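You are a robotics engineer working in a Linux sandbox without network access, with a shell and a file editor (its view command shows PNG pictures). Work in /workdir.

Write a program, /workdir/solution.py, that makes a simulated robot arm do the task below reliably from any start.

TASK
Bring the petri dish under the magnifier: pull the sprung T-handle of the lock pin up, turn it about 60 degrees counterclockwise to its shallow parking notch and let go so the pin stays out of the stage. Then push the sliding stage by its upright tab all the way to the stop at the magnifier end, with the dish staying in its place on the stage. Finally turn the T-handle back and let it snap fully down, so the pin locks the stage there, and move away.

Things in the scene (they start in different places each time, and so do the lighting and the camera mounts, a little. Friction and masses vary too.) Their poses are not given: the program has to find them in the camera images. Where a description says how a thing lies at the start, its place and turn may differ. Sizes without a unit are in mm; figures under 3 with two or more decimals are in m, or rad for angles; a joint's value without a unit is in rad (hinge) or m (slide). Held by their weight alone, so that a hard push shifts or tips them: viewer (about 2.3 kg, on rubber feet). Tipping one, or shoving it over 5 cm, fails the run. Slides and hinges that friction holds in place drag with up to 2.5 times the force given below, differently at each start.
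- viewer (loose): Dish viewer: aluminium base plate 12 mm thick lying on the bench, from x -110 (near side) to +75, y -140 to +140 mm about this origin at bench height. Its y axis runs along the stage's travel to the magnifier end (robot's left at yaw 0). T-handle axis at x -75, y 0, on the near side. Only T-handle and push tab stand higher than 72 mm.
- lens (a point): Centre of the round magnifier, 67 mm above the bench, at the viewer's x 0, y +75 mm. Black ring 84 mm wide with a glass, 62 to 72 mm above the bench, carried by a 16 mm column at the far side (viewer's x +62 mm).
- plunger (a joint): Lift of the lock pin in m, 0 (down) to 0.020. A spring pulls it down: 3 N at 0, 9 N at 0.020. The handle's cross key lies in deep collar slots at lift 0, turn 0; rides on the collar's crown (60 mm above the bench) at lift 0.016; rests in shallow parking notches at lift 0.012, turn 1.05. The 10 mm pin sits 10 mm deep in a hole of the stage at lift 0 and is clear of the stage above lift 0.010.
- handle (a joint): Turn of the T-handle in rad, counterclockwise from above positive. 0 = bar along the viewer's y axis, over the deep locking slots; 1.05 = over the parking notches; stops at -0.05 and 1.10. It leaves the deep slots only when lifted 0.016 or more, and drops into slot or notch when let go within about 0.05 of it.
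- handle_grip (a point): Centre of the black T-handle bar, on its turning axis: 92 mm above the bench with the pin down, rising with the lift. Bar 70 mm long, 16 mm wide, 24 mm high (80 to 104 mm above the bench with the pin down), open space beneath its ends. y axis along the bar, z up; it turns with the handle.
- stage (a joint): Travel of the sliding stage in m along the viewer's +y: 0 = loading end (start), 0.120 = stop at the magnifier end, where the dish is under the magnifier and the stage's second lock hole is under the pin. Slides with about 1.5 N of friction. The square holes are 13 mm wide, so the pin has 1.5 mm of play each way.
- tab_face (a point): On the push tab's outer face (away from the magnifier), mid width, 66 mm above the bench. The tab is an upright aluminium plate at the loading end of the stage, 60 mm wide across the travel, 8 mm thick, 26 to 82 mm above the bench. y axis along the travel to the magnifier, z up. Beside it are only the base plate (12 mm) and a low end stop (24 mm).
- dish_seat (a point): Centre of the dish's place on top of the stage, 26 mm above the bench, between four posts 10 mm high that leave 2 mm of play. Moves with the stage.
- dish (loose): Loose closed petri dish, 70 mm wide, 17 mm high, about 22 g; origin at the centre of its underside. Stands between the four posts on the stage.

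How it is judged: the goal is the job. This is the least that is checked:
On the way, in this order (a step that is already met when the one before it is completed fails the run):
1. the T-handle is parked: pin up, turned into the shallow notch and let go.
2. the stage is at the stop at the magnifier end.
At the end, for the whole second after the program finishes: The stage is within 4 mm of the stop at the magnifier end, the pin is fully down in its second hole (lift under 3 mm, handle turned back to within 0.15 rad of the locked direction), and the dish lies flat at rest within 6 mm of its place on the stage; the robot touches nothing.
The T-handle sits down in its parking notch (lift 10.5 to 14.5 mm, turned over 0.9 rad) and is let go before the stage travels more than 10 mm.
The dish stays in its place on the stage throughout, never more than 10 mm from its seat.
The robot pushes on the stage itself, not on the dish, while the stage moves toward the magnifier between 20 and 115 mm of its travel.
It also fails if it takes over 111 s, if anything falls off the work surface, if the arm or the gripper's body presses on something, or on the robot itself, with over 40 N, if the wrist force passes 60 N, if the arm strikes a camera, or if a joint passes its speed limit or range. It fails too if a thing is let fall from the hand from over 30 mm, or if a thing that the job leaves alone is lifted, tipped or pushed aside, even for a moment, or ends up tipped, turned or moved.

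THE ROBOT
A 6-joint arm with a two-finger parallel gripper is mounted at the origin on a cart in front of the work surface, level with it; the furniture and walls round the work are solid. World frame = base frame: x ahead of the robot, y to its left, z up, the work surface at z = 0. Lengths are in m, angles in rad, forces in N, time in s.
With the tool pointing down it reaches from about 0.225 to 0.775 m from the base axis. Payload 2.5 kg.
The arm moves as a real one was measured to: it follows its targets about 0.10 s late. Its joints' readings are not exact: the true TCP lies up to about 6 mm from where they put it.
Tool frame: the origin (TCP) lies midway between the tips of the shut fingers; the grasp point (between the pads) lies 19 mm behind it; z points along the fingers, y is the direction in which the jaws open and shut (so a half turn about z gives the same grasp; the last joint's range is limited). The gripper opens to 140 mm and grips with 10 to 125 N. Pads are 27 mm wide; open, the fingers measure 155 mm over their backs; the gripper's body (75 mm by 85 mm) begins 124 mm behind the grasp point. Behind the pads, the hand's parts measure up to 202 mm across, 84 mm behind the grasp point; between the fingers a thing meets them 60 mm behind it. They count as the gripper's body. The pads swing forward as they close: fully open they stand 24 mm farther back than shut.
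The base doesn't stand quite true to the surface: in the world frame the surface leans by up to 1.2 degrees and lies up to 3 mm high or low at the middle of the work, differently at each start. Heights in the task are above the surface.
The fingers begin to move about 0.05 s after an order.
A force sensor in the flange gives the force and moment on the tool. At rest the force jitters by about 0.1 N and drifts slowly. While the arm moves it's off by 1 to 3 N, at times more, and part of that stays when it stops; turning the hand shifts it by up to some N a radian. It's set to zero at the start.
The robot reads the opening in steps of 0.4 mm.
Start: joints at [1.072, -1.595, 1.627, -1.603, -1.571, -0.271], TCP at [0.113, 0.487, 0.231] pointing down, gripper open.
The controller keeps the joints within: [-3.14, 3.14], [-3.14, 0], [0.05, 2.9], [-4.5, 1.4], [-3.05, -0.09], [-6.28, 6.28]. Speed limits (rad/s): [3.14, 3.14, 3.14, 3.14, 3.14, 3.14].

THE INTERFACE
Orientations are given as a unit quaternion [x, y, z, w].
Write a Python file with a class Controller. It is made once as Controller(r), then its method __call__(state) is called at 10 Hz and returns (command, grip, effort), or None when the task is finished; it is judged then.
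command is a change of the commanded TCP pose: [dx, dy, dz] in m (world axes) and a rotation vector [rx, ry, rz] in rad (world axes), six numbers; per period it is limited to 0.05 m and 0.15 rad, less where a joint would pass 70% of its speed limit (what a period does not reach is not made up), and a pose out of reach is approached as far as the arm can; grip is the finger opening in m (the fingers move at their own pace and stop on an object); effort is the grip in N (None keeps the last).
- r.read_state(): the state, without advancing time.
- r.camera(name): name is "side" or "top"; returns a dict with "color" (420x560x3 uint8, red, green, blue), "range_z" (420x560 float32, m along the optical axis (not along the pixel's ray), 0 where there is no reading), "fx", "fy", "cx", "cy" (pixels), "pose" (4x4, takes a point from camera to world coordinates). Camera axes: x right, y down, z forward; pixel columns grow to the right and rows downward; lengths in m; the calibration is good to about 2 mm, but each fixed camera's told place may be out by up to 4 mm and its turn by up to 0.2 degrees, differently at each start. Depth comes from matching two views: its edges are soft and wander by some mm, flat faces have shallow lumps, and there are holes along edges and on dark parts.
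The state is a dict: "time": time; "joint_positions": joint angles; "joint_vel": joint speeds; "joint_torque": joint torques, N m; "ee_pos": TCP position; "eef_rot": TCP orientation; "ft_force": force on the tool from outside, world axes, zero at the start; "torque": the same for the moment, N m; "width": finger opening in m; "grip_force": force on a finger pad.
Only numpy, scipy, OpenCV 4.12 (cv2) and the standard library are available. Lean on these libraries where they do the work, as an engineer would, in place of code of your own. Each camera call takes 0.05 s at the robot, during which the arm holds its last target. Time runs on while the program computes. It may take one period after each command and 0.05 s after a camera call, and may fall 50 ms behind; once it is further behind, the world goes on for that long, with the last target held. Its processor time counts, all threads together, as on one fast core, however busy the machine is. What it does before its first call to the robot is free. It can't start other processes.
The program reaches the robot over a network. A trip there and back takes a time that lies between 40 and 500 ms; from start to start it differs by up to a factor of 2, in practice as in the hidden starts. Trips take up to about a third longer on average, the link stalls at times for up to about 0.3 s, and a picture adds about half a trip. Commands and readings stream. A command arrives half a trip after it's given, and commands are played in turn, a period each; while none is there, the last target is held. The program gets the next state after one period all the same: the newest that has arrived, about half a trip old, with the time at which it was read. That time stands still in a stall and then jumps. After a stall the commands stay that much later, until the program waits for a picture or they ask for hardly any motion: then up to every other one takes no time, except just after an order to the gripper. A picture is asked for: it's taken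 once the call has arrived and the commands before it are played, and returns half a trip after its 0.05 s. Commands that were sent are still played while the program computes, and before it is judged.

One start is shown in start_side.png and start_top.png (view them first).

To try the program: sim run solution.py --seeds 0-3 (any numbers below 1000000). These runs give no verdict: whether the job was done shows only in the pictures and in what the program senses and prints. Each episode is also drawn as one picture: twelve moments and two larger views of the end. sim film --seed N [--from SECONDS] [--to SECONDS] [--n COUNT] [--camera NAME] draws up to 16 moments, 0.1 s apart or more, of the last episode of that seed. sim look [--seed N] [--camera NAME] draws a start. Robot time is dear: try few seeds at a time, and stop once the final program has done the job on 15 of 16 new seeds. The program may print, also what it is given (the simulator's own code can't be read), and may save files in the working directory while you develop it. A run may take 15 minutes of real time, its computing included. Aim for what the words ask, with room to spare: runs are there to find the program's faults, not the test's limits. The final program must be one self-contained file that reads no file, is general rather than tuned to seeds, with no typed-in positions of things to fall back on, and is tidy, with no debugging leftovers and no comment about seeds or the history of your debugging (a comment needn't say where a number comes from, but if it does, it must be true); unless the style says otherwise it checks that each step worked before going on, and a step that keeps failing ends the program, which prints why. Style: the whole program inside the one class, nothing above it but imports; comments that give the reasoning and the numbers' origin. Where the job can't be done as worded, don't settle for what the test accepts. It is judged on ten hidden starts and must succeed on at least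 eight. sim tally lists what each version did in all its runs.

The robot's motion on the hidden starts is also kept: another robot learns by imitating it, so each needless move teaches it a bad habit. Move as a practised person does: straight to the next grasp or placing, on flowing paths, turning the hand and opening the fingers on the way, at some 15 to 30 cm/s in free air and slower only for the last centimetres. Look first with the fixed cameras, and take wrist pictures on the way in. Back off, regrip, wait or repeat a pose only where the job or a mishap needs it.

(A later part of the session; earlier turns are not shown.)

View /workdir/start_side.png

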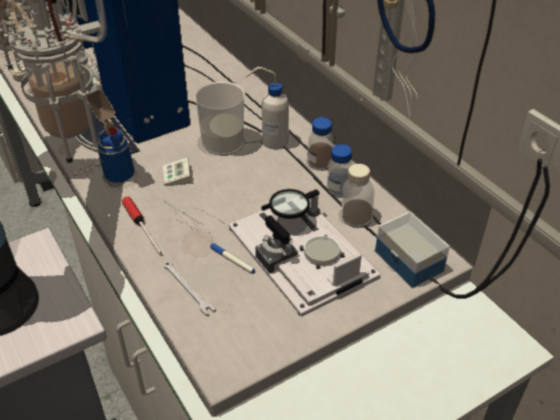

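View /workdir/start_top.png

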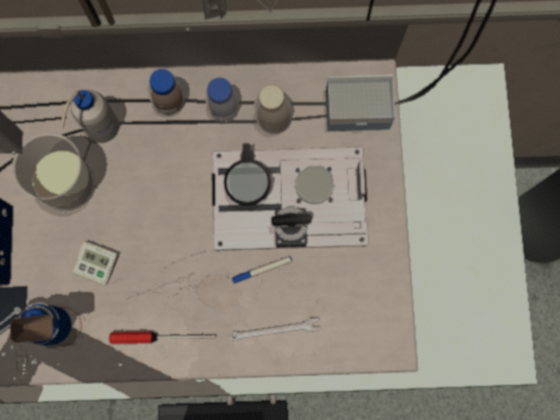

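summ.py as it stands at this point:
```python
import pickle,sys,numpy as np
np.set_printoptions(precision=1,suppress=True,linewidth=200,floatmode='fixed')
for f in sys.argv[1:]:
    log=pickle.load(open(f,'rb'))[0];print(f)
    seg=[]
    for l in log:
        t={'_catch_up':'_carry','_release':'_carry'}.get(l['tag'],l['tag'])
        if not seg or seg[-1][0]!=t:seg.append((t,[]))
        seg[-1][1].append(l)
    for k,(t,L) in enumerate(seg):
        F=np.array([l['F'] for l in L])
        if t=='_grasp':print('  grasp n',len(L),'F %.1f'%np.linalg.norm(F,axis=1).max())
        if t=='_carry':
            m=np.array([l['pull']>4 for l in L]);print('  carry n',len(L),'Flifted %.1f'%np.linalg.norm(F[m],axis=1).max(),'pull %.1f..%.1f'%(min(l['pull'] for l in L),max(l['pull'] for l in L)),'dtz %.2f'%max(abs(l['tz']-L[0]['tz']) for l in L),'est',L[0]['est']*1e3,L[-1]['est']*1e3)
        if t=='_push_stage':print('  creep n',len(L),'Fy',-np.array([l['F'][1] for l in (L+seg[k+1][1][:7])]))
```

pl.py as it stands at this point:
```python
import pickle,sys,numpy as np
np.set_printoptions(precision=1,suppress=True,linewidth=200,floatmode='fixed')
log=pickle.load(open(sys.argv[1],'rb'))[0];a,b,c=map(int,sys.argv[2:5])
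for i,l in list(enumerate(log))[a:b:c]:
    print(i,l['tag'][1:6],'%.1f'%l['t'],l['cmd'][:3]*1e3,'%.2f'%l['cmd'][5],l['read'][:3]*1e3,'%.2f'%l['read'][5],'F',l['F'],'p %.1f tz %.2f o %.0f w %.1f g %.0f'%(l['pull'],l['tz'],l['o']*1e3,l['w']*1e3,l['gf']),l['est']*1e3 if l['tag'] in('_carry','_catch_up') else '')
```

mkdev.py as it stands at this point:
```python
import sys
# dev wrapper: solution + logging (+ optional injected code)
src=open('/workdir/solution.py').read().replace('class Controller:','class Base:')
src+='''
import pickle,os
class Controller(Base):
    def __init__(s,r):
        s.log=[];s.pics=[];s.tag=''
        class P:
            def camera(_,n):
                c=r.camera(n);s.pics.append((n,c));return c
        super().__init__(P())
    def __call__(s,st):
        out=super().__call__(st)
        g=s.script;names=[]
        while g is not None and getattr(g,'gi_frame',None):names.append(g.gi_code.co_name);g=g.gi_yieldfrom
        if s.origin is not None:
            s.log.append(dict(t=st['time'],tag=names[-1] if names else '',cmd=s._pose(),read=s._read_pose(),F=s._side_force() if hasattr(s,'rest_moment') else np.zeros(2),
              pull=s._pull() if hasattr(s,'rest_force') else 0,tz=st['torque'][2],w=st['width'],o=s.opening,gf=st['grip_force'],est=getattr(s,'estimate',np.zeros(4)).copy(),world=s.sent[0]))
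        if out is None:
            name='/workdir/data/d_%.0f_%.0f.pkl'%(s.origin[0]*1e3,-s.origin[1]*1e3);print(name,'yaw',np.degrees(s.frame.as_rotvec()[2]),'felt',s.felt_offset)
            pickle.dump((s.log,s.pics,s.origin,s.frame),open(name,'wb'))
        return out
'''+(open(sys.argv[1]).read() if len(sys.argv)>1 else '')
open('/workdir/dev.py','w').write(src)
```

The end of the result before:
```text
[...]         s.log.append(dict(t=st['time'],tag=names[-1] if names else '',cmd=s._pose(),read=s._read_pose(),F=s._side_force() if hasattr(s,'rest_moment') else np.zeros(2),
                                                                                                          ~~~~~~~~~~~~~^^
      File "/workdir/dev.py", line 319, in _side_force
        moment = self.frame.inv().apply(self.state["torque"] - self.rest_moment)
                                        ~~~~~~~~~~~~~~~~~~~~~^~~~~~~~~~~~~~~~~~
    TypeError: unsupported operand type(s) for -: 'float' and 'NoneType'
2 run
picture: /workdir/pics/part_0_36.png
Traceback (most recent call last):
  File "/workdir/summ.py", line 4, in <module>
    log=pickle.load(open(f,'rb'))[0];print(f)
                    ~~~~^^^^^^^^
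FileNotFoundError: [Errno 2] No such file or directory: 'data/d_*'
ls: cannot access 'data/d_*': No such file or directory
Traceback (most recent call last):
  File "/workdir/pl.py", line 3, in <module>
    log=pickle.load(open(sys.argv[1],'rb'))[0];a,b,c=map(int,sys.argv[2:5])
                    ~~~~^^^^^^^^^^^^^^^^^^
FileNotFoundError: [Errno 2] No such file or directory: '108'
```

```bash
cd /workdir; sed -i "s/if hasattr(s,'rest_moment')/if s.rest_moment is not None/; s/if hasattr(s,'rest_force')/if s.rest_force is not None/; s/getattr(s,'estimate',np.zeros(4)).copy()/np.zeros(4) if s.estimate is None else s.estimate.copy()/" mkdev.py
cat > injD.txt <<'E'
    def _push_stage(s,route):
        yield from super()._push_stage(route)
E
python3 mkdev.py; sim run dev.py --seeds 36,42; python3 summ.py data/d_*; python3 pl.py $(ls data/d_* | head -1) 108 135 1; sim film --seed 36 --from 12.4 --to 14.4 --n 6 --camera side
cat > bot.py <<'E'
import pickle,glob,numpy as np,cv2
rows=[]
for f in sorted(glob.glob('data/d_*')):
    log,pics,o,fr=pickle.load(open(f,'rb'));S=[p for n,p in pics if n=='side']
    p=S[0];q=np.linalg.inv(p['pose'])@[*o,1];u=int(q[0]/q[2]*p['fx']+p['cx']);v=int(q[1]/q[2]*p['fy']+p['cy'])
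    sl=np.s_[v-75:v+65,u-75:u+125];A,B=S[0]['color'][sl][...,::-1],S[-1]['color'][sl][...,::-1]
    rows.append(cv2.resize(np.hstack([A,B,cv2.absdiff(A,B)*2]),None,fx=3,fy=3,interpolation=cv2.INTER_CUBIC))
cv2.imwrite('a.png',np.vstack(rows))
E
python3 bot.py
```

View /workdir/a.png

```text
seed 36: ran (24.59 s, 0.24 s of it while the program computed)
  peaks (forces smoothed over 0.04 s; joint_speed as a share of its limit): {'wrist_N': 9.49, 'joint_speed': 0.45}
  printed:
    handle let go at turn 1.05, spring still pulling 8.6 N
    stage at its stop, +0.6 mm from the expected place
    handle let go at turn 0.00, spring still pulling 6.1 N
    stage locked, handle +1.0 mm from its height at the start
    /workdir/data/d_550_77.pkl yaw 18.441286684502426 felt [0.00308413 0.00404221]
seed 42: ran (25.19 s, 0.23 s of it while the program computed)
  peaks (forces smoothed over 0.04 s; joint_speed as a share of its limit): {'wrist_N': 9.7, 'joint_speed': 0.44}
  printed:
    handle let go at turn 1.05, spring still pulling 8.1 N
    stage at its stop, +0.8 mm from the expected place
    handle let go at turn 0.00, spring still pulling 6.1 N
    stage locked, handle +1.5 mm from its height at the start
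    /workdir/data/d_599_59.pkl yaw 6.220434569283537 felt [-0.00054998  0.00615301]
seed 36 drawn, picture: /workdir/pics/film_23_36.png
seed 42 drawn, picture: /workdir/pics/film_23_42.png
2 run
data/d_550_77.pkl
  grasp n 19 F 3.1
  carry n 41 Flifted 1.7 pull -1.6..10.9 dtz 0.04 est [-72.2  -0.3   0.0  -0.0] [-71.8   3.9  -0.1  -4.5]
  creep n 9 Fy [ 1.8  1.7  1.8  1.7  1.7  1.8  1.8  1.8  3.3  5.6  6.3  6.6  6.5 -0.3  0.1  0.2]
  grasp n 7 F 0.0
  carry n 34 Flifted 1.2 pull -1.5..10.7 dtz 0.06 est [-71.8   3.9  -0.0  -0.0] [-71.9   4.0  -0.1  -0.4]
data/d_599_59.pkl
  grasp n 19 F 1.0
  carry n 43 Flifted 2.5 pull -3.1..10.5 dtz 0.12 est [-75.4   0.3  -0.0   0.0] [-75.4   6.3   0.1  -6.1]
  creep n 9 Fy [2.7 2.7 2.6 2.6 2.7 2.7 2.7 2.7 4.3 4.6 4.7 6.1 6.9 0.1 0.1 0.3]
  grasp n 9 F 0.1
  carry n 35 Flifted 1.6 pull -1.9..10.4 dtz 0.03 est [-75.5   6.2  -0.0  -0.0] [-75.5   6.2  -0.0  -0.3]
108 trave 11.6 [ -12.5 -109.9  139.5] 1.46 [-61.0 -11.6 144.2] 1.10 F [-0.0  0.0] p 1.0 tz 0.03 o 8 w 28.0 g 0 
109 trave 11.8 [  -3.6 -127.9  133.4] 1.52 [-50.8 -32.0 146.3] 1.17 F [-0.0  0.0] p 0.9 tz 0.02 o 3 w 23.1 g 0 
110 trave 11.9 [   1.6 -138.4  125.3] 1.56 [-40.5 -52.8 146.1] 1.25 F [-0.0  0.0] p -0.4 tz 0.03 o 1 w 17.8 g 0 
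111 trave 11.9 [   3.2 -141.6  116.2] 1.57 [-31.6 -70.9 145.0] 1.31 F [-0.0  0.0] p 0.6 tz 0.02 o 0 w 12.9 g 0 
112 trave 11.9 [   3.2 -141.6  102.3] 1.57 [-31.6 -70.9 145.0] 1.31 F [-0.0  0.0] p 0.6 tz 0.02 o 0 w 12.9 g 0 
113 trave 12.2 [   3.2 -141.6   87.5] 1.57 [ -10.8 -113.1  138.3] 1.47 F [-0.0  0.0] p 0.9 tz 0.03 o 0 w 3.4 g 0 
114 trave 12.2 [   3.2 -141.6   75.9] 1.57 [  -5.6 -124.1  134.4] 1.51 F [-0.0  0.0] p 1.6 tz 0.03 o 0 w 3.4 g 0 
115 trave 12.3 [   3.2 -141.0   67.4] 1.57 [  -0.3 -134.5  128.2] 1.54 F [-0.0  0.0] p -0.8 tz 0.05 o 0 w 0.8 g 0 
116 trave 12.5 [   3.2 -138.9   62.2] 1.57 [   2.7 -140.6  117.7] 1.57 F [-0.0  0.0] p -0.0 tz 0.06 o 0 w 0.0 g 0 
117 trave 12.6 [   3.2 -135.3   62.0] 1.57 [   3.2 -141.6  106.4] 1.57 F [-0.0  0.0] p -0.6 tz 0.04 o 0 w 0.0 g 0 
118 trave 12.7 [   3.2 -131.9   62.0] 1.57 [   3.3 -141.7   92.1] 1.57 F [-0.0  0.0] p 1.5 tz 0.04 o 0 w 0.0 g 0 
119 trave 12.8 [   3.2 -128.5   62.0] 1.57 [   3.2 -141.5   78.7] 1.57 F [ 0.0 -0.0] p 0.5 tz 0.03 o 0 w 0.0 g 0 
120 trave 12.9 [   3.2 -124.6   62.0] 1.57 [   3.2 -140.9   69.5] 1.57 F [ 0.0 -0.1] p 0.6 tz 0.05 o 0 w 0.0 g 0 
121 trave 12.9 [   3.2 -119.8   62.0] 1.57 [   3.1 -139.8   64.8] 1.57 F [ 0.0 -0.1] p 0.6 tz 0.03 o 0 w 0.0 g 0 
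122 trave 13.1 [   3.2 -113.6   62.0] 1.57 [   3.1 -136.5   62.1] 1.57 F [ 0.0 -0.0] p 0.7 tz 0.03 o 0 w 0.0 g 0 
123 trave 13.2 [   3.2 -105.8   62.0] 1.57 [   3.2 -132.9   62.0] 1.57 F [ 0.0 -2.2] p 1.8 tz 0.06 o 0 w -0.0 g 1 
124 trave 13.3 [  3.2 -96.9  62.0] 1.57 [   3.1 -129.5   62.0] 1.57 F [-0.2 -2.0] p 1.4 tz 0.06 o 0 w -0.0 g 1 
125 trave 13.4 [  3.2 -87.5  62.0] 1.57 [   3.1 -125.7   62.0] 1.57 F [-0.4 -2.0] p 1.4 tz 0.06 o 0 w -0.0 g 1 
126 trave 13.5 [  3.2 -77.8  62.0] 1.57 [   3.1 -121.1   62.0] 1.57 F [-0.6 -2.1] p 1.0 tz 0.06 o 0 w -0.0 g 1 
127 trave 13.6 [  3.2 -68.1  62.0] 1.57 [   3.0 -116.3   62.0] 1.57 F [-1.0 -2.2] p 1.0 tz 0.06 o 0 w -0.0 g 1 
128 trave 13.7 [  3.2 -58.4  62.0] 1.57 [   3.0 -107.8   62.0] 1.57 F [-1.7 -2.2] p 1.5 tz 0.07 o 0 w -0.0 g 1 
129 trave 13.8 [  3.2 -49.4  62.0] 1.57 [  2.9 -99.2  62.0] 1.57 F [-2.0 -2.2] p 0.7 tz 0.08 o 0 w -0.0 g 1 
130 trave 13.8 [  3.2 -41.2  62.0] 1.57 [  2.9 -94.7  62.0] 1.57 F [-2.0 -2.1] p 1.2 tz 0.08 o 0 w -0.0 g 1 
131 trave 13.9 [  3.2 -34.1  62.0] 1.57 [  2.9 -82.0  62.0] 1.57 F [-2.0 -2.2] p 0.8 tz 0.08 o 0 w -0.0 g 1 
132 trave 14.1 [  3.2 -28.2  62.0] 1.57 [  2.9 -71.4  62.0] 1.57 F [-2.0 -2.1] p 0.8 tz 0.08 o 0 w -0.0 g 1 
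133 trave 14.2 [  3.2 -23.4  62.0] 1.57 [  3.0 -60.2  62.0] 1.57 F [-1.9 -2.1] p 0.9 tz 0.08 o 0 w -0.0 g 1 
134 trave 14.3 [  3.2 -19.8  62.0] 1.57 [  3.0 -51.8  62.0] 1.57 F [-1.9 -2.0] p 0.8 tz 0.08 o 0 w -0.0 g 1 
picture: /workdir/pics/part_1_36.png
```

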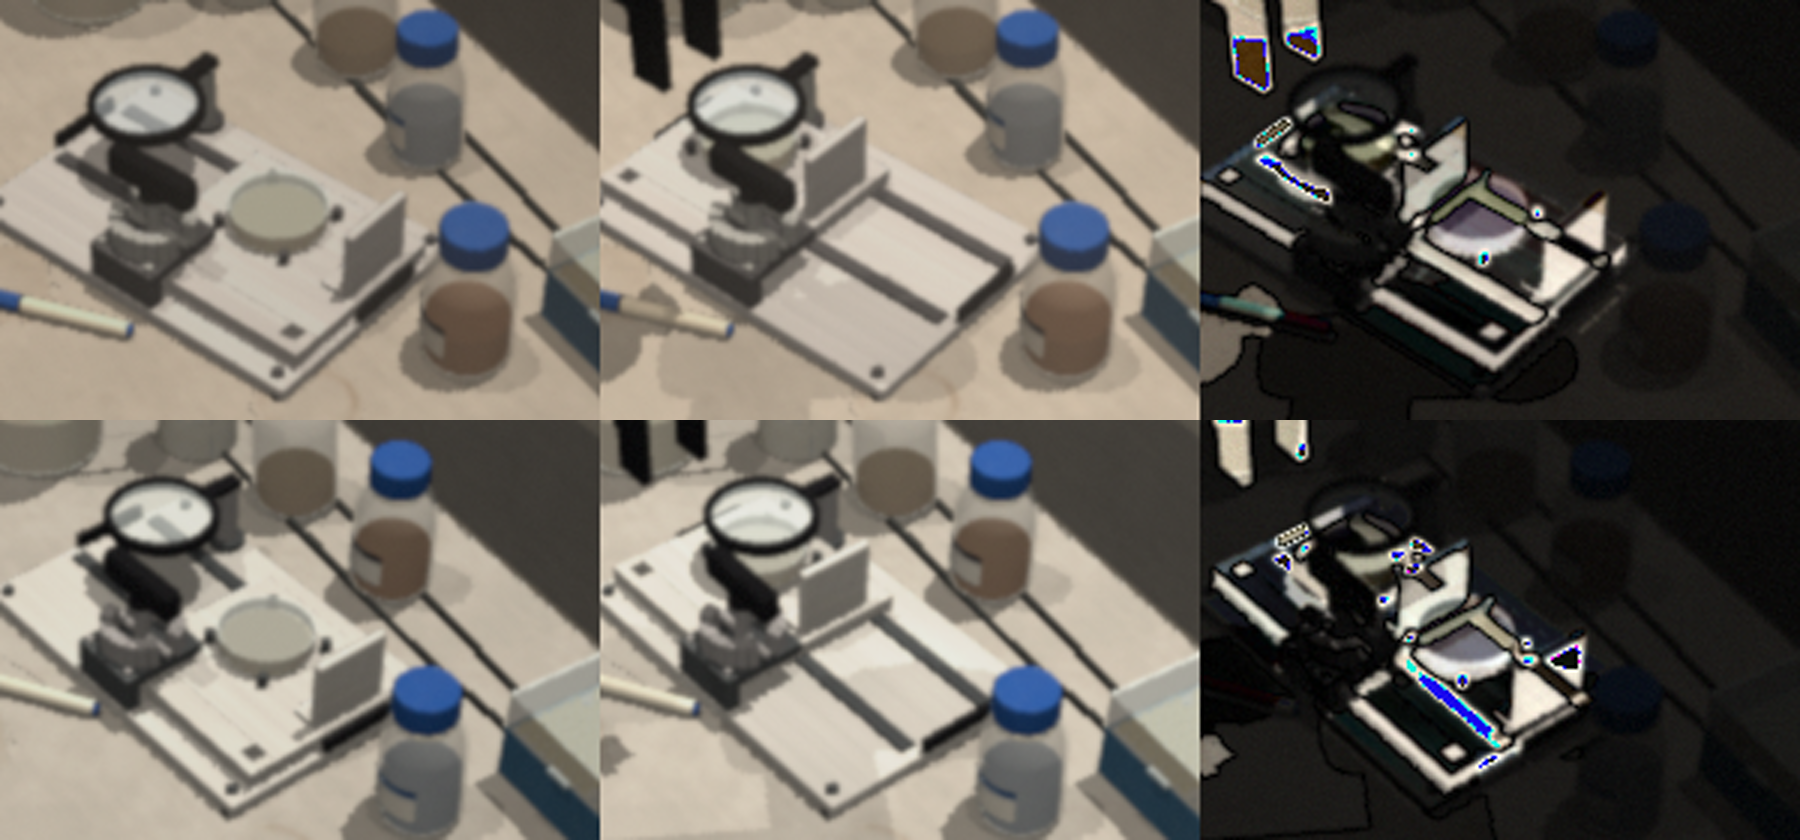

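```bash
cd /workdir; sed -n 1,330p solution.py; awk 'length>110' solution.py
```

```text
import cv2
import numpy as np
from scipy.interpolate import BSpline
from scipy.optimize import least_squares
from scipy.spatial.transform import Rotation
from scipy.special import expit


class Controller:
    """Parks the lock pin, pushes the stage under the magnifier and locks it there.

    The top camera finds the viewer. Cameras and arm together can be wrong by some 10 mm, and
    with the pin pulled up the viewer creeps under about 5 N from the side, so the rest is done
    by feel: the hand centres itself on the bar as it shuts, learns the pin's true axis as it
    turns, and the tab and the second grasp are placed from that axis.

    The job is a generator that yields one command per period. Poses are kept in the viewer's
    frame, as x, y, z of the TCP and a rotation vector from "fingers down, jaws across the
    locked bar"; the last entry is thus the turn of a handle held in the hand. Units: m, rad, N.
    """

    class Fault(Exception):
        """A step did not work; the text says why."""

    PERIOD = 0.1
    ATTEMPTS = 3                # three whole attempts fit in the 111 s

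    # The viewer, from the task's description.
    AXIS = np.array([-0.075, 0.0])
    BAR_WIDTH = 0.016
    TRAVEL = 0.120
    LOCKED = (0.0, 0.0)         # where the handle can rest: (turn, lift)
    PARKED = (1.05, 0.012)
    ON_STAGE = (0.0, 0.010)     # in the deep slots, but the pin has missed its hole
    TAB_Y = -0.130              # the tab's outer face at the loading end, measured in depth images

    # Fingertip heights above the bench, each with room for 10 mm of error.
    GRASP_Z = 0.080             # level with the locked bar's underside, 20 mm over the collar
    PUSH_Z = 0.062              # 20 mm below the tab's top, 38 mm over the end stop
    CLEAR_Z = 0.135             # 19 mm over the parked bar, the viewer's highest part
    # The key needs a lift of 16 mm and the pin ends at 20; arm and pads give 1 mm under the spring.
    TURN_LIFT = 0.019
    WIDE, AJAR = 0.050, 0.034   # finger openings round a bar that was only seen, or already felt
    # The way in over the bench, world frame: just outside the arm's inner reach, and higher than
    # the small things on the bench (up to 0.24 m in the depth images).
    GATE = np.array([0.29, 0.05, 0.28])

    # The hand, measured in trials with the bar and the tab.
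    LEVER = 0.365               # moment read per newton of side force at the pads
    STIFFNESS = np.array([6000.0, 5000.0])  # N/m from read TCP to bar: across it, along it
    SAG = 6e-5                  # m/N that the TCP gives towards the base under a downward pull
    FINGER_BACK = 0.0085        # from the TCP to where a shut finger's back meets the tab
    HAND_DOWN = Rotation.from_matrix([[0, 1, 0], [1, 0, 0], [0, 0, -1]])

    def __init__(self, r):
        self.robot = r
        self.state = None
        self.sent = None                    # commanded TCP position and rotation, world frame
        self.opening, self.effort = None, 10.0
        self.origin = self.frame = None     # the viewer's pose in the world
        self.handle = self.LOCKED
        self.locked_height = None           # the bar's top as the side camera saw it at the start
        self.felt_offset = None             # the pin's axis as felt, less the axis as seen
        self.rest_force = self.rest_moment = None   # sensor readings just before a contact
        self.estimate = self.covariance = None      # the filter that finds the pin's axis
        self.script = self._job()

    def __call__(self, state):
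        self.state = state
        return next(self.script, None)

    # ------------------------------------------------------------------ the job

    def _job(self):
        self.sent = np.array(self.state["ee_pos"]), Rotation.from_quat(self.state["eef_rot"])
        self.opening = self.state["width"]
        for attempt in range(1, self.ATTEMPTS + 1):
            try:
                self._locate()
                route = self._route_in()
                if self.handle != self.PARKED:
                    yield from self._move_handle(route, self.PARKED)
                    route = self._route_off_handle()
                yield from self._push_stage(route)
                yield from self._move_handle(self._route_off_tab(), self.LOCKED)
                yield from self._leave()
                return
            except self.Fault as fault:
                print(f"attempt {attempt} failed: {fault}")
                yield from self._withdraw()
        print("giving up: the job is not done")

    def _move_handle(self, route, goal):
        """Takes the bar, pulls it up, turns it over the goal, guides it in and lets go."""
        turn, lift = self.handle
        # Until the axis has been felt, the tips pass the bar's top with about 14 mm to each side.
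        first = self.felt_offset is None
        wide, narrow = (self.WIDE, 0.036) if first else (self.AJAR, 0.028)
        x, y = self._axis()
        yield from self._travel(route + [
            self._point(x, y, self.CLEAR_Z + 0.035, turn, wide, 0.25),
            self._point(x, y, self.CLEAR_Z - 0.010, turn, wide, 0.15),
            self._point(x, y, self.GRASP_Z + lift, turn, narrow, 0.06)])
        yield from self._grasp(closing_speed=0.013 if first else 0.035)
        self._start_tracking(spread=0.004 if first else 0.001)

        # The key rides on the crown at 16 mm and the pin meets the stage at 10 mm. If the spring
        # still pulls 2 mm below that, the key is in its notch, or the pin in its hole.
        test_lift = 0.014 if goal == self.PARKED else 0.008
        try:
            yield from self._carry(turn, self.TURN_LIFT, watch=self._check_carry)
            yield from self._carry(goal[0], self.TURN_LIFT, first, self._check_carry)
            yield from self._carry(goal[0], test_lift)
            yield from self._catch_up()
            pull = self._pull()
            if pull < 1.0:  # the spring gives 7 N or 5 N here; a blocked handle pushes back
                raise self.Fault("the handle would not drop into its notch or hole")
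        except self.Fault:
            # Put the handle back where it was taken, so that it rests in a known place.
            yield from self._carry(self._pose()[5], self.TURN_LIFT)
            yield from self._carry(turn, self.TURN_LIFT)
            yield from self._carry(turn, lift + 0.002)
            yield from self._release()
            raise
        self.felt_offset = self.estimate[:2] - self.AXIS
        self.handle = goal
        yield from self._release()
        print(f"handle let go at turn {goal[0]:.2f}, spring still pulling {pull:.1f} N")

    def _grasp(self, closing_speed):
        """Shuts the fingers lightly, moving the hand to the bar's middle if one touches first."""
        self.rest_moment = np.array(self.state["torque"])
        self.rest_force = np.array(self.state["ft_force"])
        pose = self._pose()
        jaw = self._plane_rotation(pose[5])[:, 0]
        middle = pose[:2] @ jaw
        for _ in range(60):                 # 6 s; the slow closing takes about 2
            width, force = self.state["width"], self._side_force() @ jaw
            if self.state["grip_force"] == 0:
                self.rest_force = np.array(self.state["ft_force"])  # truest once the arm is still
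            elif abs(force) > 0.7:
                # The touching finger tells where the bar is, however old the reading. Its pad
                # yields a little, hence the extra millimetre.
                gap = max(width - self.BAR_WIDTH - 0.001, 0.0) / 2
                middle = self._read_pose()[:2] @ jaw + force / self.STIFFNESS[0] + np.sign(force) * gap
            if abs(width - self.BAR_WIDTH) < 0.003 and self.state["grip_force"] > 8 and abs(force) < 4:
                self.effort = 20.0          # ample for the spring's 9 N
                return
            if width < self.BAR_WIDTH / 2:
                break
            pose[:2] += jaw * np.clip(middle - pose[:2] @ jaw, -0.002, 0.002)
            self.opening = max(self.opening - closing_speed * self.PERIOD, 0.0)
            yield self._command(pose)
        yield from self._release()
        raise self.Fault(f"no hold on the bar, the fingers stopped at {width * 1000:.0f} mm")

    def _release(self):
        self.opening, self.effort = self.AJAR, 10.0
        for _ in range(2):                  # the pads are well clear of the bar after 0.2 s
            yield self._command(self._pose())

    def _push_stage(self, route):
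        """Pushes the tab with the back of the shut fingers until the stop is felt."""
        # Jaws along the travel: the hand's narrow side then passes the parked handle.
        turn = np.pi / 2
        x, y = self._axis() - self.AXIS
        touch = y + self.TAB_Y - self.FINGER_BACK
        end = touch + self.TRAVEL
        drag = []

        def push_force():
            return -self._side_force()[1]

        def watch():
            read = self._read_pose()
            if read[2] > self.PUSH_Z + 0.02:
                self.rest_moment = np.array(self.state["torque"])
            elif push_force() > 10:         # the stage drags with under 4 N
                raise self.Fault("the stage is blocked")
            elif read[1] > touch + self.TRAVEL / 3:
                drag.append(push_force())

        self.rest_moment = np.array(self.state["torque"])
        # Come down close behind the tab: the felt axis places it to about 1 mm, and a bottle may
        # stand as little as 40 mm behind it.
        behind = touch - 0.007
        yield from self._travel(route + [
            self._point(x, behind, self.CLEAR_Z + 0.005, turn, 0, 0.25),
            self._point(x, behind, self.PUSH_Z + 0.030, turn, 0, 0.15),
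            self._point(x, behind, self.PUSH_Z, turn, 0, 0.06),
            self._point(x, touch, self.PUSH_Z, turn, 0, 0.03),
            self._point(x, touch + 0.010, self.PUSH_Z, turn, 0, 0.04),
            self._point(x, touch + 0.030, self.PUSH_Z, turn, 0, 0.10),
            self._point(x, end - 0.025, self.PUSH_Z, turn, 0, 0.10),
            self._point(x, end + 0.0005, self.PUSH_Z, turn, 0, 0.015)], watch)

        # That should just have reached the stop. If not, feel on with the target at most 1.5 mm
        # ahead of where the hand was last read, so that late readings cannot cause a hard push.
        # On a retry the stage may be home already, with no drag to feel: then assume the most.
        sliding = np.median(drag) if drag and np.median(drag) > 0.8 else 3.75
        pose = self._pose()
        for _ in range(50):
            reached = self._read_pose()[1]
            if push_force() > sliding + 1.5 and reached > end - 0.006:
                print(f"stage at its stop, {(reached - end) * 1000:+.1f} mm from the expected place")
                return
            if reached > end + 0.008:
                break
            pose[1] += np.clip(reached + 0.0015 - pose[1], 0.0, 0.0006)
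            yield self._command(pose)
        raise self.Fault("the stage's stop was not felt where it should be")

    def _leave(self):
        """Moves away and checks that the bar stands as low as it did when locked at the start."""
        x, y = self._axis()
        yield from self._travel([
            self._point(x, y, self.CLEAR_Z, 0, self.opening, 0.15),
            self._point(x, y, self.CLEAR_Z + 0.04, 0, self.opening, 0.25),
            self._point(x - 0.06, y, self.CLEAR_Z + 0.08, 0, self.opening, 0.25)])
        rise = self._bar_height(self._cloud(self.robot.camera("side"))) - self.locked_height
        if rise > 0.005:                    # halfway to a pin that stands on the stage
            raise self.Fault(f"the handle stands {rise * 1000:.0f} mm high after locking")
        print(f"stage locked, handle {rise * 1000:+.1f} mm from its height at the start")

    def _withdraw(self):
        """After a fault, goes up and back to where the arm does not hide the viewer."""
        if self.locked_height is None or self._at_gate():
            return                          # only the looking failed; the arm is out of the way
        route = []
        if self._pose()[2] < self.CLEAR_Z:
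            shut = self.opening < self.BAR_WIDTH
            route = self._route_off_tab() if shut else self._route_off_handle()
        yield from self._travel(route + [self._gate()])

    # ------------------------------------------------------------------ holding the handle

    def _start_tracking(self, spread):
        """Starts a Kalman filter for the pin's axis and the hand's offset from it.

        The jaws centre the hand across the bar, but along it the hand may sit `spread` off the
        axis, and must then go round the axis on a small arc. State: axis x, y in the viewer's
        frame; offset across and along the bar.
        """
        pose = self._pose()
        along = np.r_[self._plane_rotation(pose[5])[:, 1], 0.0, -1.0]
        self.estimate = np.r_[pose[:2], 0.0, 0.0]
        self.covariance = np.diag([5e-4, 5e-4, 2e-4, 0.0]) ** 2 + spread ** 2 * np.outer(along, along)

    def _track(self):
        """Updates the filter with the place where the hand would feel no side force.

        Pose and moment in a state belong to the same instant, so the network's delay cannot
        make this swing the way plain force feedback would.
        """
        read = self._read_pose()
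        hand = self._plane_rotation(read[5])
        relaxed = read[:2] + hand @ (hand.T @ self._side_force() / self.STIFFNESS)
        model = np.c_[np.eye(2), hand]
        self.covariance[:2, :2] += np.eye(2) * 4e-5 ** 2    # the viewer may creep
        noise = np.eye(2) * 1.2e-4 ** 2     # about the moment's drift over the stiffness
        gain = self.covariance @ model.T @ np.linalg.inv(model @ self.covariance @ model.T + noise)
        self.estimate += gain @ (relaxed - model @ self.estimate)
        self.covariance -= gain @ model @ self.covariance

    def _holding(self, turn, lift):
        """The command that holds the handle at this turn and lift without side force."""
        self._track()
        place = self.estimate[:2] + self._plane_rotation(turn) @ self.estimate[2:]
        outward = self.frame.inv().apply(self.sent[0])[:2]
        spring = 3.0 + 300.0 * lift         # 3 N when down, 9 N at 20 mm
        place += outward / np.linalg.norm(outward) * self.SAG * spring
        pose = self._pose()
        place = pose[:2] + np.clip(place - pose[:2], -0.001, 0.001)
        return self._command(np.r_[place, self.GRASP_Z + lift, 0.0, 0.0, turn])

    def _carry(self, turn, lift, probing=False, watch=None):
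        """Lifts, lowers or turns the held handle.

        A probing turn starts slowly, so that the filter has found the axis before an offset
        along the bar can build up force.
        """
        pose = self._pose()
        start, goal = np.array([pose[5], pose[2] - self.GRASP_Z]), np.array([turn, lift])
        share = np.linspace(0.0, 1.0, 100)
        angle, height = np.abs(goal - start)
        if angle > 1e-3:                    # rad/s; the offset shows within the first 0.1 rad
            speed = np.interp(share * angle, [0.12, 0.45], [0.2 if probing else 0.8, 0.8])
            steps = self._pace(share * angle, speed, 2.0) / angle
        elif height > 1e-5:
            steps = self._pace(share * height, np.full(100, 0.035), 0.15) / height
        else:
            return
        for step in steps:
            if watch:
                watch()
            yield self._holding(*(start + step * (goal - start)))

    def _check_carry(self):
        if self._read_pose()[2] > self.GRASP_Z + 0.016 and self._pull() < 3.0:  # 8 N is due
            raise self.Fault("the handle did not come up with the hand")
        twist = self.frame.inv().apply(self.state["torque"] - self.rest_moment)[2]
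        if abs(twist) > 0.45:               # a free handle reads up to about 0.2 N m, drift included
            raise self.Fault("the handle does not turn")

    def _catch_up(self):
        """Keeps holding until the readings show the end of the lowering, or its being blocked."""
        pose = self._pose()
        for _ in range(15):
            if self._read_pose()[2] < pose[2] + 0.0003 or self._pull() < -5.0:
                return
            yield self._holding(pose[5], pose[2] - self.GRASP_Z)

    def _side_force(self):
        """Level force on the fingers, taken from the moment.

        The force reading itself drifts by up to 8 N over the handle's turn; the moment's drift
        is worth under 1 N.
        """
        moment = self.frame.inv().apply(self.state["torque"] - self.rest_moment)
        return np.array([-moment[1], moment[0]]) / self.LEVER

    def _pull(self):
        return -self.frame.inv().apply(self.state["ft_force"] - self.rest_force)[2]

    # ------------------------------------------------------------------ moving

    def _route_in(self):
        """From the start, beside tall equipment, along the aisle and in before the base."""
        if self._at_gate():
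            return []
            return lambda p: (np.abs((p - (x, y)) @ self._plane_rotation(turn)) - (half_x, half_y)).max(axis=-1)
            matches.append((error / mask.sum(), *(corner + (np.array([row, column]) + half + 0.5) * cell), yaw))
```

```bash
cd /workdir; python3 - <<'E'
s=open('solution.py').read()
def rep(a,b):
    global s
    assert s.count(a)==1,a
    s=s.replace(a,b)
rep("self.effort = 20.0          # ample for the spring's 9 N","self.opening, self.effort = 0.0, 20.0   # ample for the spring's 9 N")
rep('''            return lambda p: (np.abs((p - (x, y)) @ self._plane_rotation(turn)) - (half_x, half_y)).max(axis=-1)
''','''            axes = self._plane_rotation(turn)
            return lambda p: (np.abs((p - (x, y)) @ axes) - (half_x, half_y)).max(axis=-1)
''')
rep('''            matches.append((error / mask.sum(), *(corner + (np.array([row, column]) + half + 0.5) * cell), yaw))
''','''            centre = corner + (np.array([row, column]) + half + 0.5) * cell
            matches.append((error / mask.sum(), *centre, yaw))
''')
rep('''        if angle > 1e-3:                    # rad/s; the offset shows within the first 0.1 rad
''','''        if angle > 1e-3:
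            # In rad/s; an offset shows within the first 0.1 rad.
''')
rep("    # The viewer, from the task's description.","    # The viewer, from the task's description unless marked as measured.")
open('solution.py','w').write(s)
E
sim run solution.py --seeds 1000-1007
```

```text
seed 1000: ran (23.93 s, 0.26 s of it while the program computed)
  peaks (forces smoothed over 0.04 s; joint_speed as a share of its limit): {'wrist_N': 9.5, 'joint_speed': 0.39}
  printed:
    handle let go at turn 1.05, spring still pulling 8.8 N
    stage at its stop, +0.4 mm from the expected place
    handle let go at turn 0.00, spring still pulling 6.5 N
    stage locked, handle -1.7 mm from its height at the start
seed 1001: ran (25.0 s, 0.23 s of it while the program computed)
  peaks (forces smoothed over 0.04 s; joint_speed as a share of its limit): {'wrist_N': 9.92, 'joint_speed': 0.48}
  printed:
    handle let go at turn 1.05, spring still pulling 8.3 N
    stage at its stop, +0.6 mm from the expected place
    handle let go at turn 0.00, spring still pulling 6.4 N
    stage locked, handle +1.4 mm from its height at the start
seed 1002: ran (26.36 s, 0.24 s of it while the program computed)
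  peaks (forces smoothed over 0.04 s; joint_speed as a share of its limit): {'wrist_N': 9.55, 'joint_speed': 0.43}
  printed:
    handle let go at turn 1.05, spring still pulling 8.1 N
    stage at its stop, +0.3 mm from the expected place
    handle let go at turn 0.00, spring still pulling 6.5 N
    stage locked, handle -0.8 mm from its height at the start
seed 1003: ran (24.13 s, 0.23 s of it while the program computed)
  peaks (forces smoothed over 0.04 s; joint_speed as a share of its limit): {'wrist_N': 9.46, 'joint_speed': 0.43}
  printed:
    handle let go at turn 1.05, spring still pulling 8.2 N
    stage at its stop, -0.2 mm from the expected place
    handle let go at turn 0.00, spring still pulling 6.1 N
    stage locked, handle -0.1 mm from its height at the start
seed 1004: ran (23.96 s, 0.21 s of it while the program computed)
  peaks (forces smoothed over 0.04 s; joint_speed as a share of its limit): {'wrist_N': 9.67, 'joint_speed': 0.44}
  printed:
    handle let go at turn 1.05, spring still pulling 8.4 N
    stage at its stop, +0.3 mm from the expected place
    handle let go at turn 0.00, spring still pulling 6.2 N
    stage locked, handle +0.3 mm from its height at the start
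seed 1005: ran (24.62 s, 0.26 s of it while the program computed)
  peaks (forces smoothed over 0.04 s; joint_speed as a share of its limit): {'wrist_N': 10.02, 'joint_speed': 0.42}
  printed:
    handle let go at turn 1.05, spring still pulling 7.9 N
    stage at its stop, -0.2 mm from the expected place
    handle let go at turn 0.00, spring still pulling 6.2 N
    stage locked, handle +0.2 mm from its height at the start
seed 1006: ran (24.63 s, 0.24 s of it while the program computed)
  peaks (forces smoothed over 0.04 s; joint_speed as a share of its limit): {'wrist_N': 9.6, 'joint_speed': 0.4}
  printed:
    handle let go at turn 1.05, spring still pulling 8.4 N
    stage at its stop, -0.2 mm from the expected place
    handle let go at turn 0.00, spring still pulling 6.5 N
    stage locked, handle -0.4 mm from its height at the start
seed 1007: ran (25.09 s, 0.25 s of it while the program computed)
  peaks (forces smoothed over 0.04 s; joint_speed as a share of its limit): {'wrist_N': 9.49, 'joint_speed': 0.39}
  printed:
    handle let go at turn 1.05, spring still pulling 8.3 N
    stage at its stop, +0.7 mm from the expected place
    handle let go at turn 0.00, spring still pulling 6.6 N
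    stage locked, handle +0.2 mm from its height at the start
seed 1000 drawn, picture: /workdir/pics/film_31_1000.png
seed 1001 drawn, picture: /workdir/pics/film_31_1001.png
seed 1002 drawn, picture: /workdir/pics/film_31_1002.png
seed 1003 drawn, picture: /workdir/pics/film_31_1003.png
seed 1004 drawn, picture: /workdir/pics/film_31_1004.png
seed 1005 drawn, picture: /workdir/pics/film_31_1005.png
seed 1006 drawn, picture: /workdir/pics/film_31_1006.png
seed 1007 drawn, picture: /workdir/pics/film_31_1007.png
8 run
```

```bash
cd /workdir; sim run solution.py --seeds 1008-1015 | grep -v drawn; sim tally; python3 - <<'E'
import cv2,glob,numpy as np
I=[cv2.imread(glob.glob('pics/film_*_%d.png'%s)[0]) for s in range(1000,1016)]
C=[cv2.resize(np.hstack([i[55:205,80:260],cv2.resize(i[675+110:675+410,600+160:600+520],(180,150),interpolation=cv2.INTER_AREA)])[:, :180],(240,200)) for i in I]
E_=[cv2.resize(i[675+120:675+400,600+170:600+500],None,fx=1.5,fy=1.5,interpolation=cv2.INTER_CUBIC) for i in I]
cv2.imwrite('a.png',np.vstack([np.hstack(E_[k:k+4]) for k in range(0,16,4)]))
E
```

View /workdir/a.png

```text
seed 1008: ran (25.59 s, 0.24 s of it while the program computed)
  peaks (forces smoothed over 0.04 s; joint_speed as a share of its limit): {'wrist_N': 11.51, 'joint_speed': 0.4}
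  printed:
    handle let go at turn 1.05, spring still pulling 8.3 N
    stage at its stop, -0.2 mm from the expected place
    handle let go at turn 0.00, spring still pulling 6.7 N
    stage locked, handle +1.5 mm from its height at the start
seed 1009: ran (23.65 s, 0.23 s of it while the program computed)
  peaks (forces smoothed over 0.04 s; joint_speed as a share of its limit): {'wrist_N': 9.62, 'joint_speed': 0.4}
  printed:
    handle let go at turn 1.05, spring still pulling 8.4 N
    stage at its stop, -0.6 mm from the expected place
    handle let go at turn 0.00, spring still pulling 6.7 N
    stage locked, handle -1.1 mm from its height at the start
seed 1010: ran (24.01 s, 0.21 s of it while the program computed)
  peaks (forces smoothed over 0.04 s; joint_speed as a share of its limit): {'wrist_N': 9.47, 'joint_speed': 0.47}
  printed:
    handle let go at turn 1.05, spring still pulling 8.7 N
    stage at its stop, -0.2 mm from the expected place
    handle let go at turn 0.00, spring still pulling 6.7 N
    stage locked, handle +1.5 mm from its height at the start
seed 1011: ran (26.32 s, 0.21 s of it while the program computed)
  peaks (forces smoothed over 0.04 s; joint_speed as a share of its limit): {'wrist_N': 11.54, 'joint_speed': 0.4}
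  printed:
    handle let go at turn 1.05, spring still pulling 8.2 N
    stage at its stop, +1.6 mm from the expected place
    handle let go at turn 0.00, spring still pulling 6.4 N
    stage locked, handle -1.5 mm from its height at the start
seed 1012: ran (24.2 s, 0.27 s of it while the program computed)
  peaks (forces smoothed over 0.04 s; joint_speed as a share of its limit): {'wrist_N': 9.46, 'joint_speed': 0.44}
  printed:
    handle let go at turn 1.05, spring still pulling 8.5 N
    stage at its stop, +0.3 mm from the expected place
    handle let go at turn 0.00, spring still pulling 6.5 N
    stage locked, handle +0.0 mm from its height at the start
seed 1013: ran (24.78 s, 0.26 s of it while the program computed)
  peaks (forces smoothed over 0.04 s; joint_speed as a share of its limit): {'wrist_N': 9.55, 'joint_speed': 0.39}
  printed:
    handle let go at turn 1.05, spring still pulling 8.5 N
    stage at its stop, +0.1 mm from the expected place
    handle let go at turn 0.00, spring still pulling 6.5 N
    stage locked, handle +0.6 mm from its height at the start
seed 1014: ran (24.04 s, 0.26 s of it while the program computed)
  peaks (forces smoothed over 0.04 s; joint_speed as a share of its limit): {'wrist_N': 9.44, 'joint_speed': 0.4}
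  printed:
    handle let go at turn 1.05, spring still pulling 8.0 N
    stage at its stop, -0.1 mm from the expected place
    handle let go at turn 0.00, spring still pulling 6.4 N
    stage locked, handle -0.5 mm from its height at the start
seed 1015: ran (25.45 s, 0.26 s of it while the program computed)
  peaks (forces smoothed over 0.04 s; joint_speed as a share of its limit): {'wrist_N': 9.4, 'joint_speed': 0.42}
  printed:
    handle let go at turn 1.05, spring still pulling 8.3 N
    stage at its stop, -0.1 mm from the expected place
    handle let go at turn 0.00, spring still pulling 5.8 N
    stage locked, handle -1.3 mm from its height at the start
8 run
version 1, probe.py: 8 runs, on seeds 0-5,36,42; peak wrist force 0 N, highest fall 0 mm, largest shift of a thing to be left alone 0 mm
version 2, exp1.py: 2 runs, on seeds 0-1; peak wrist force 15 N, highest fall 0 mm, largest shift of a thing to be left alone 0 mm
version 3, dev.py: 2 runs, on seeds 0,7; peak wrist force 12 N, highest fall 0 mm, largest shift of a thing to be left alone 0 mm
version 4, dev.py: 4 runs, on seeds 1-4; peak wrist force 10 N, highest fall 0 mm, largest shift of a thing to be left alone 0 mm
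version 5, dev.py: 1 runs, on seeds 3; peak wrist force 10 N, highest fall 0 mm, largest shift of a thing to be left alone 0 mm
version 6, dev.py: 1 runs, on seeds 5; peak wrist force 10 N, highest fall 0 mm, largest shift of a thing to be left alone 0 mm
version 7, dev.py: 1 runs, on seeds 6; peak wrist force 15 N, highest fall 0 mm, largest shift of a thing to be left alone 0 mm
version 8, dev.py: 2 runs, on seeds 36,42; peak wrist force 0 N, highest fall 0 mm, largest shift of a thing to be left alone 0 mm
version 9, dev.py: 2 runs, on seeds 36,42; peak wrist force 10 N, highest fall 0 mm, largest shift of a thing to be left alone 0 mm
version 10, solution.py as it stands: 16 runs, on seeds 1000-1015; peak wrist force 12 N, highest fall 0 mm, largest shift of a thing to be left alone 0 mm
```

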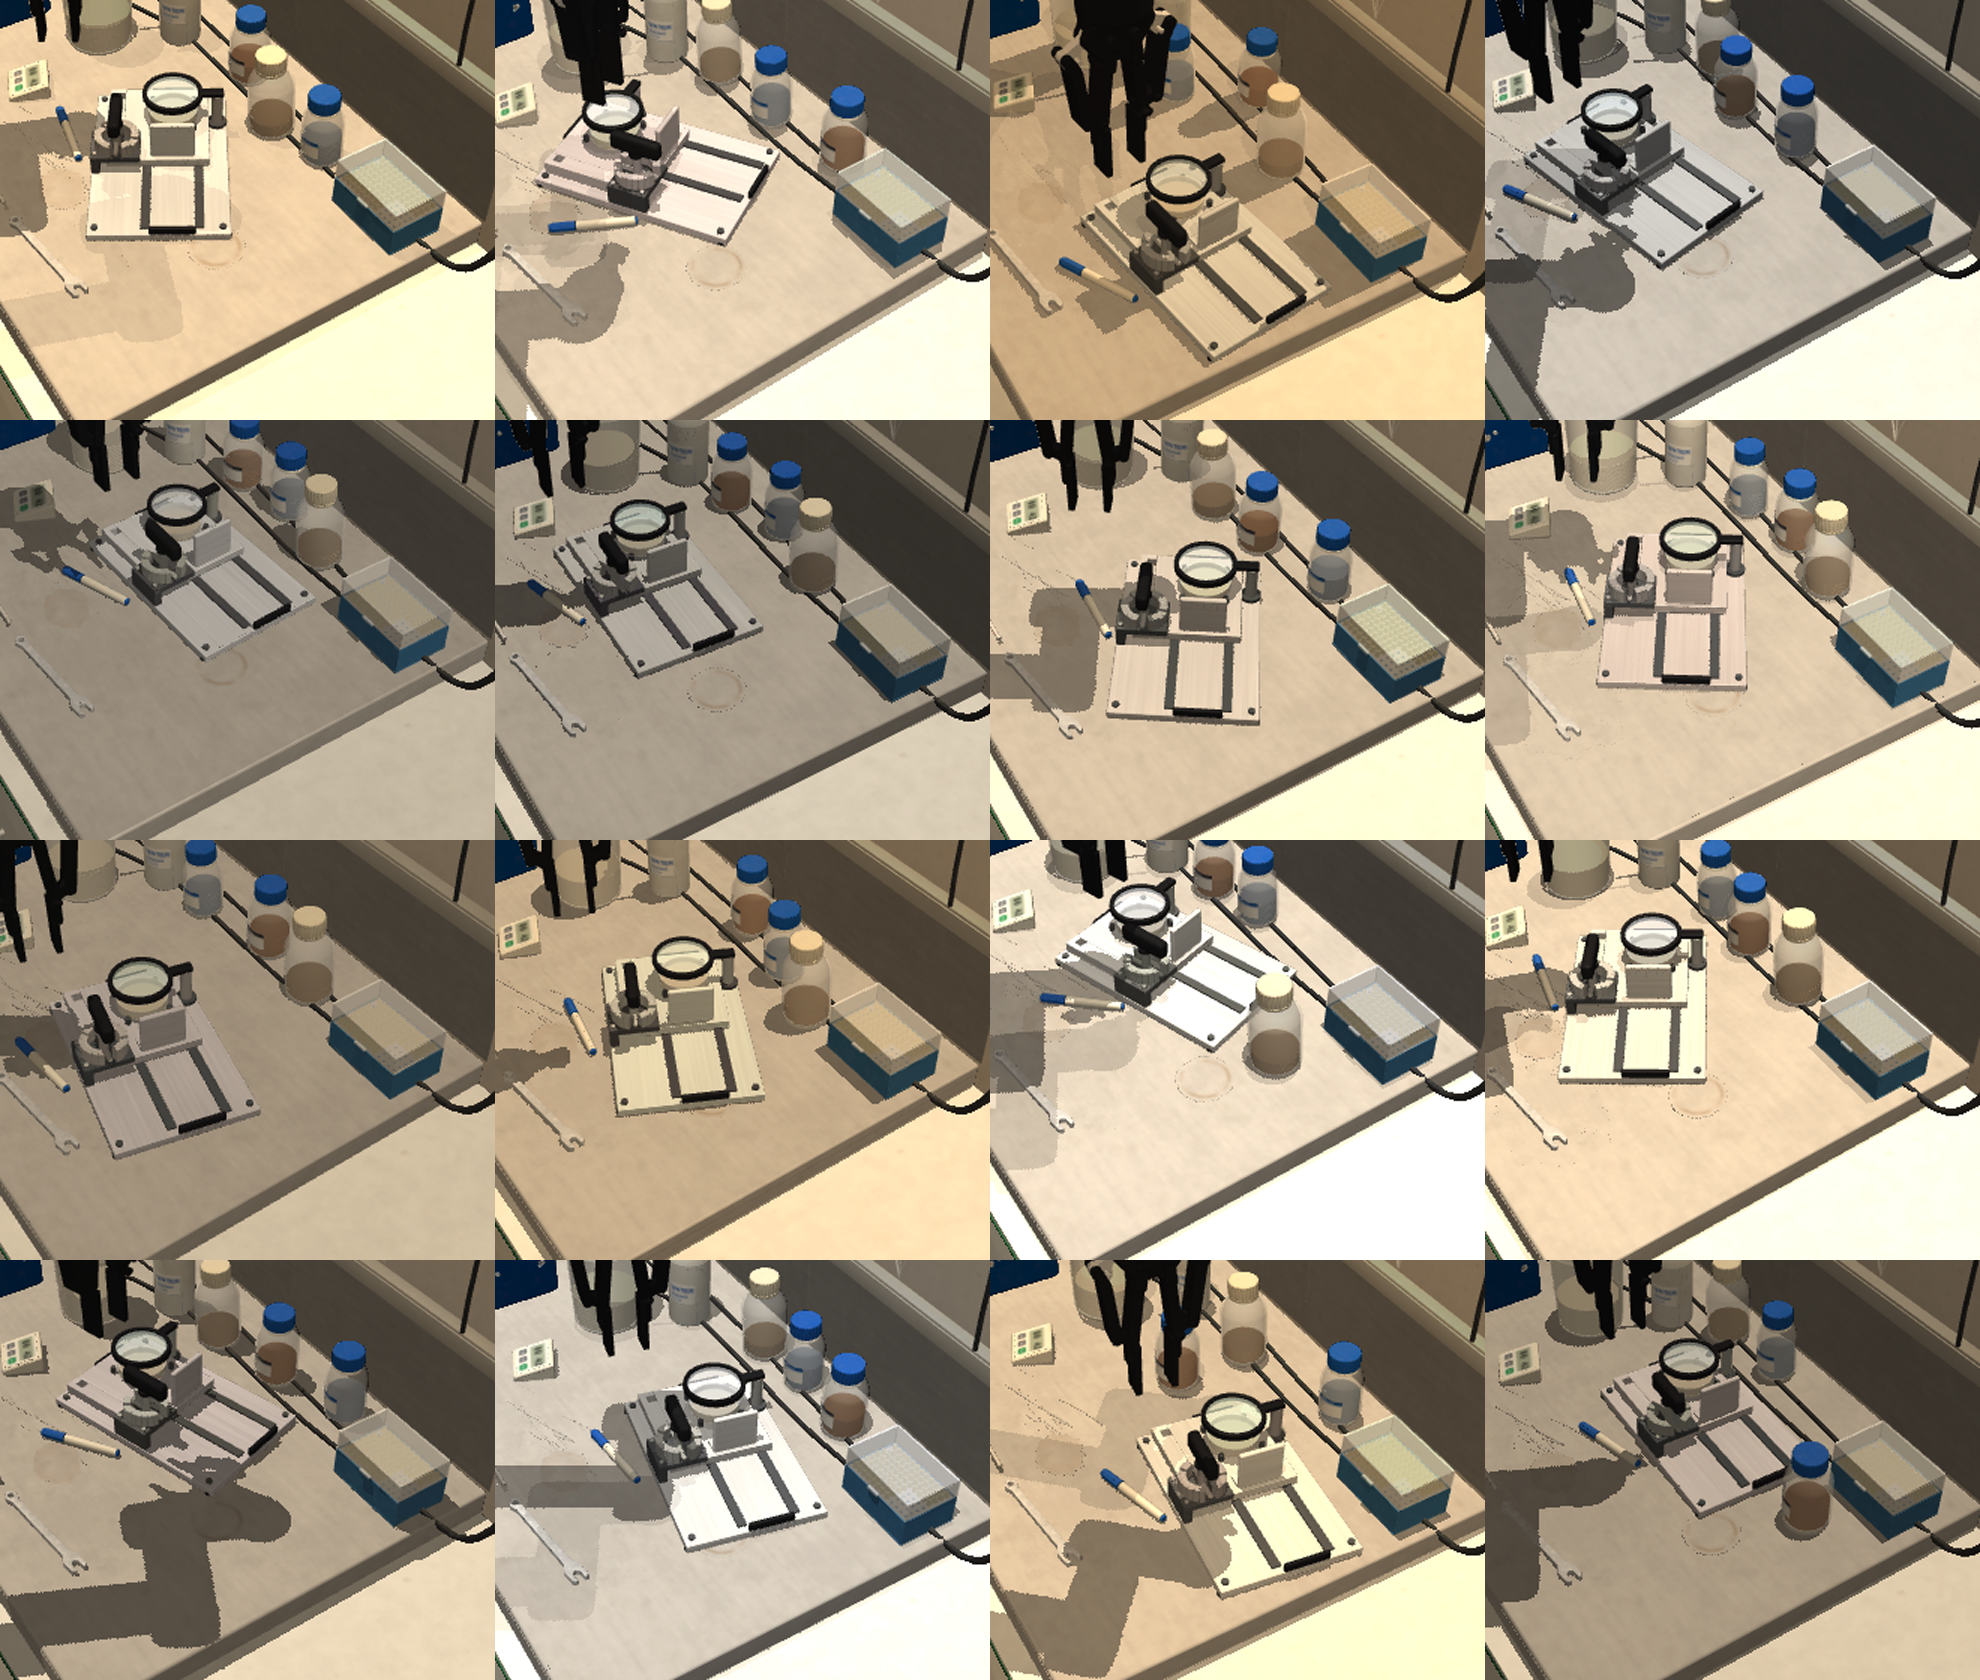

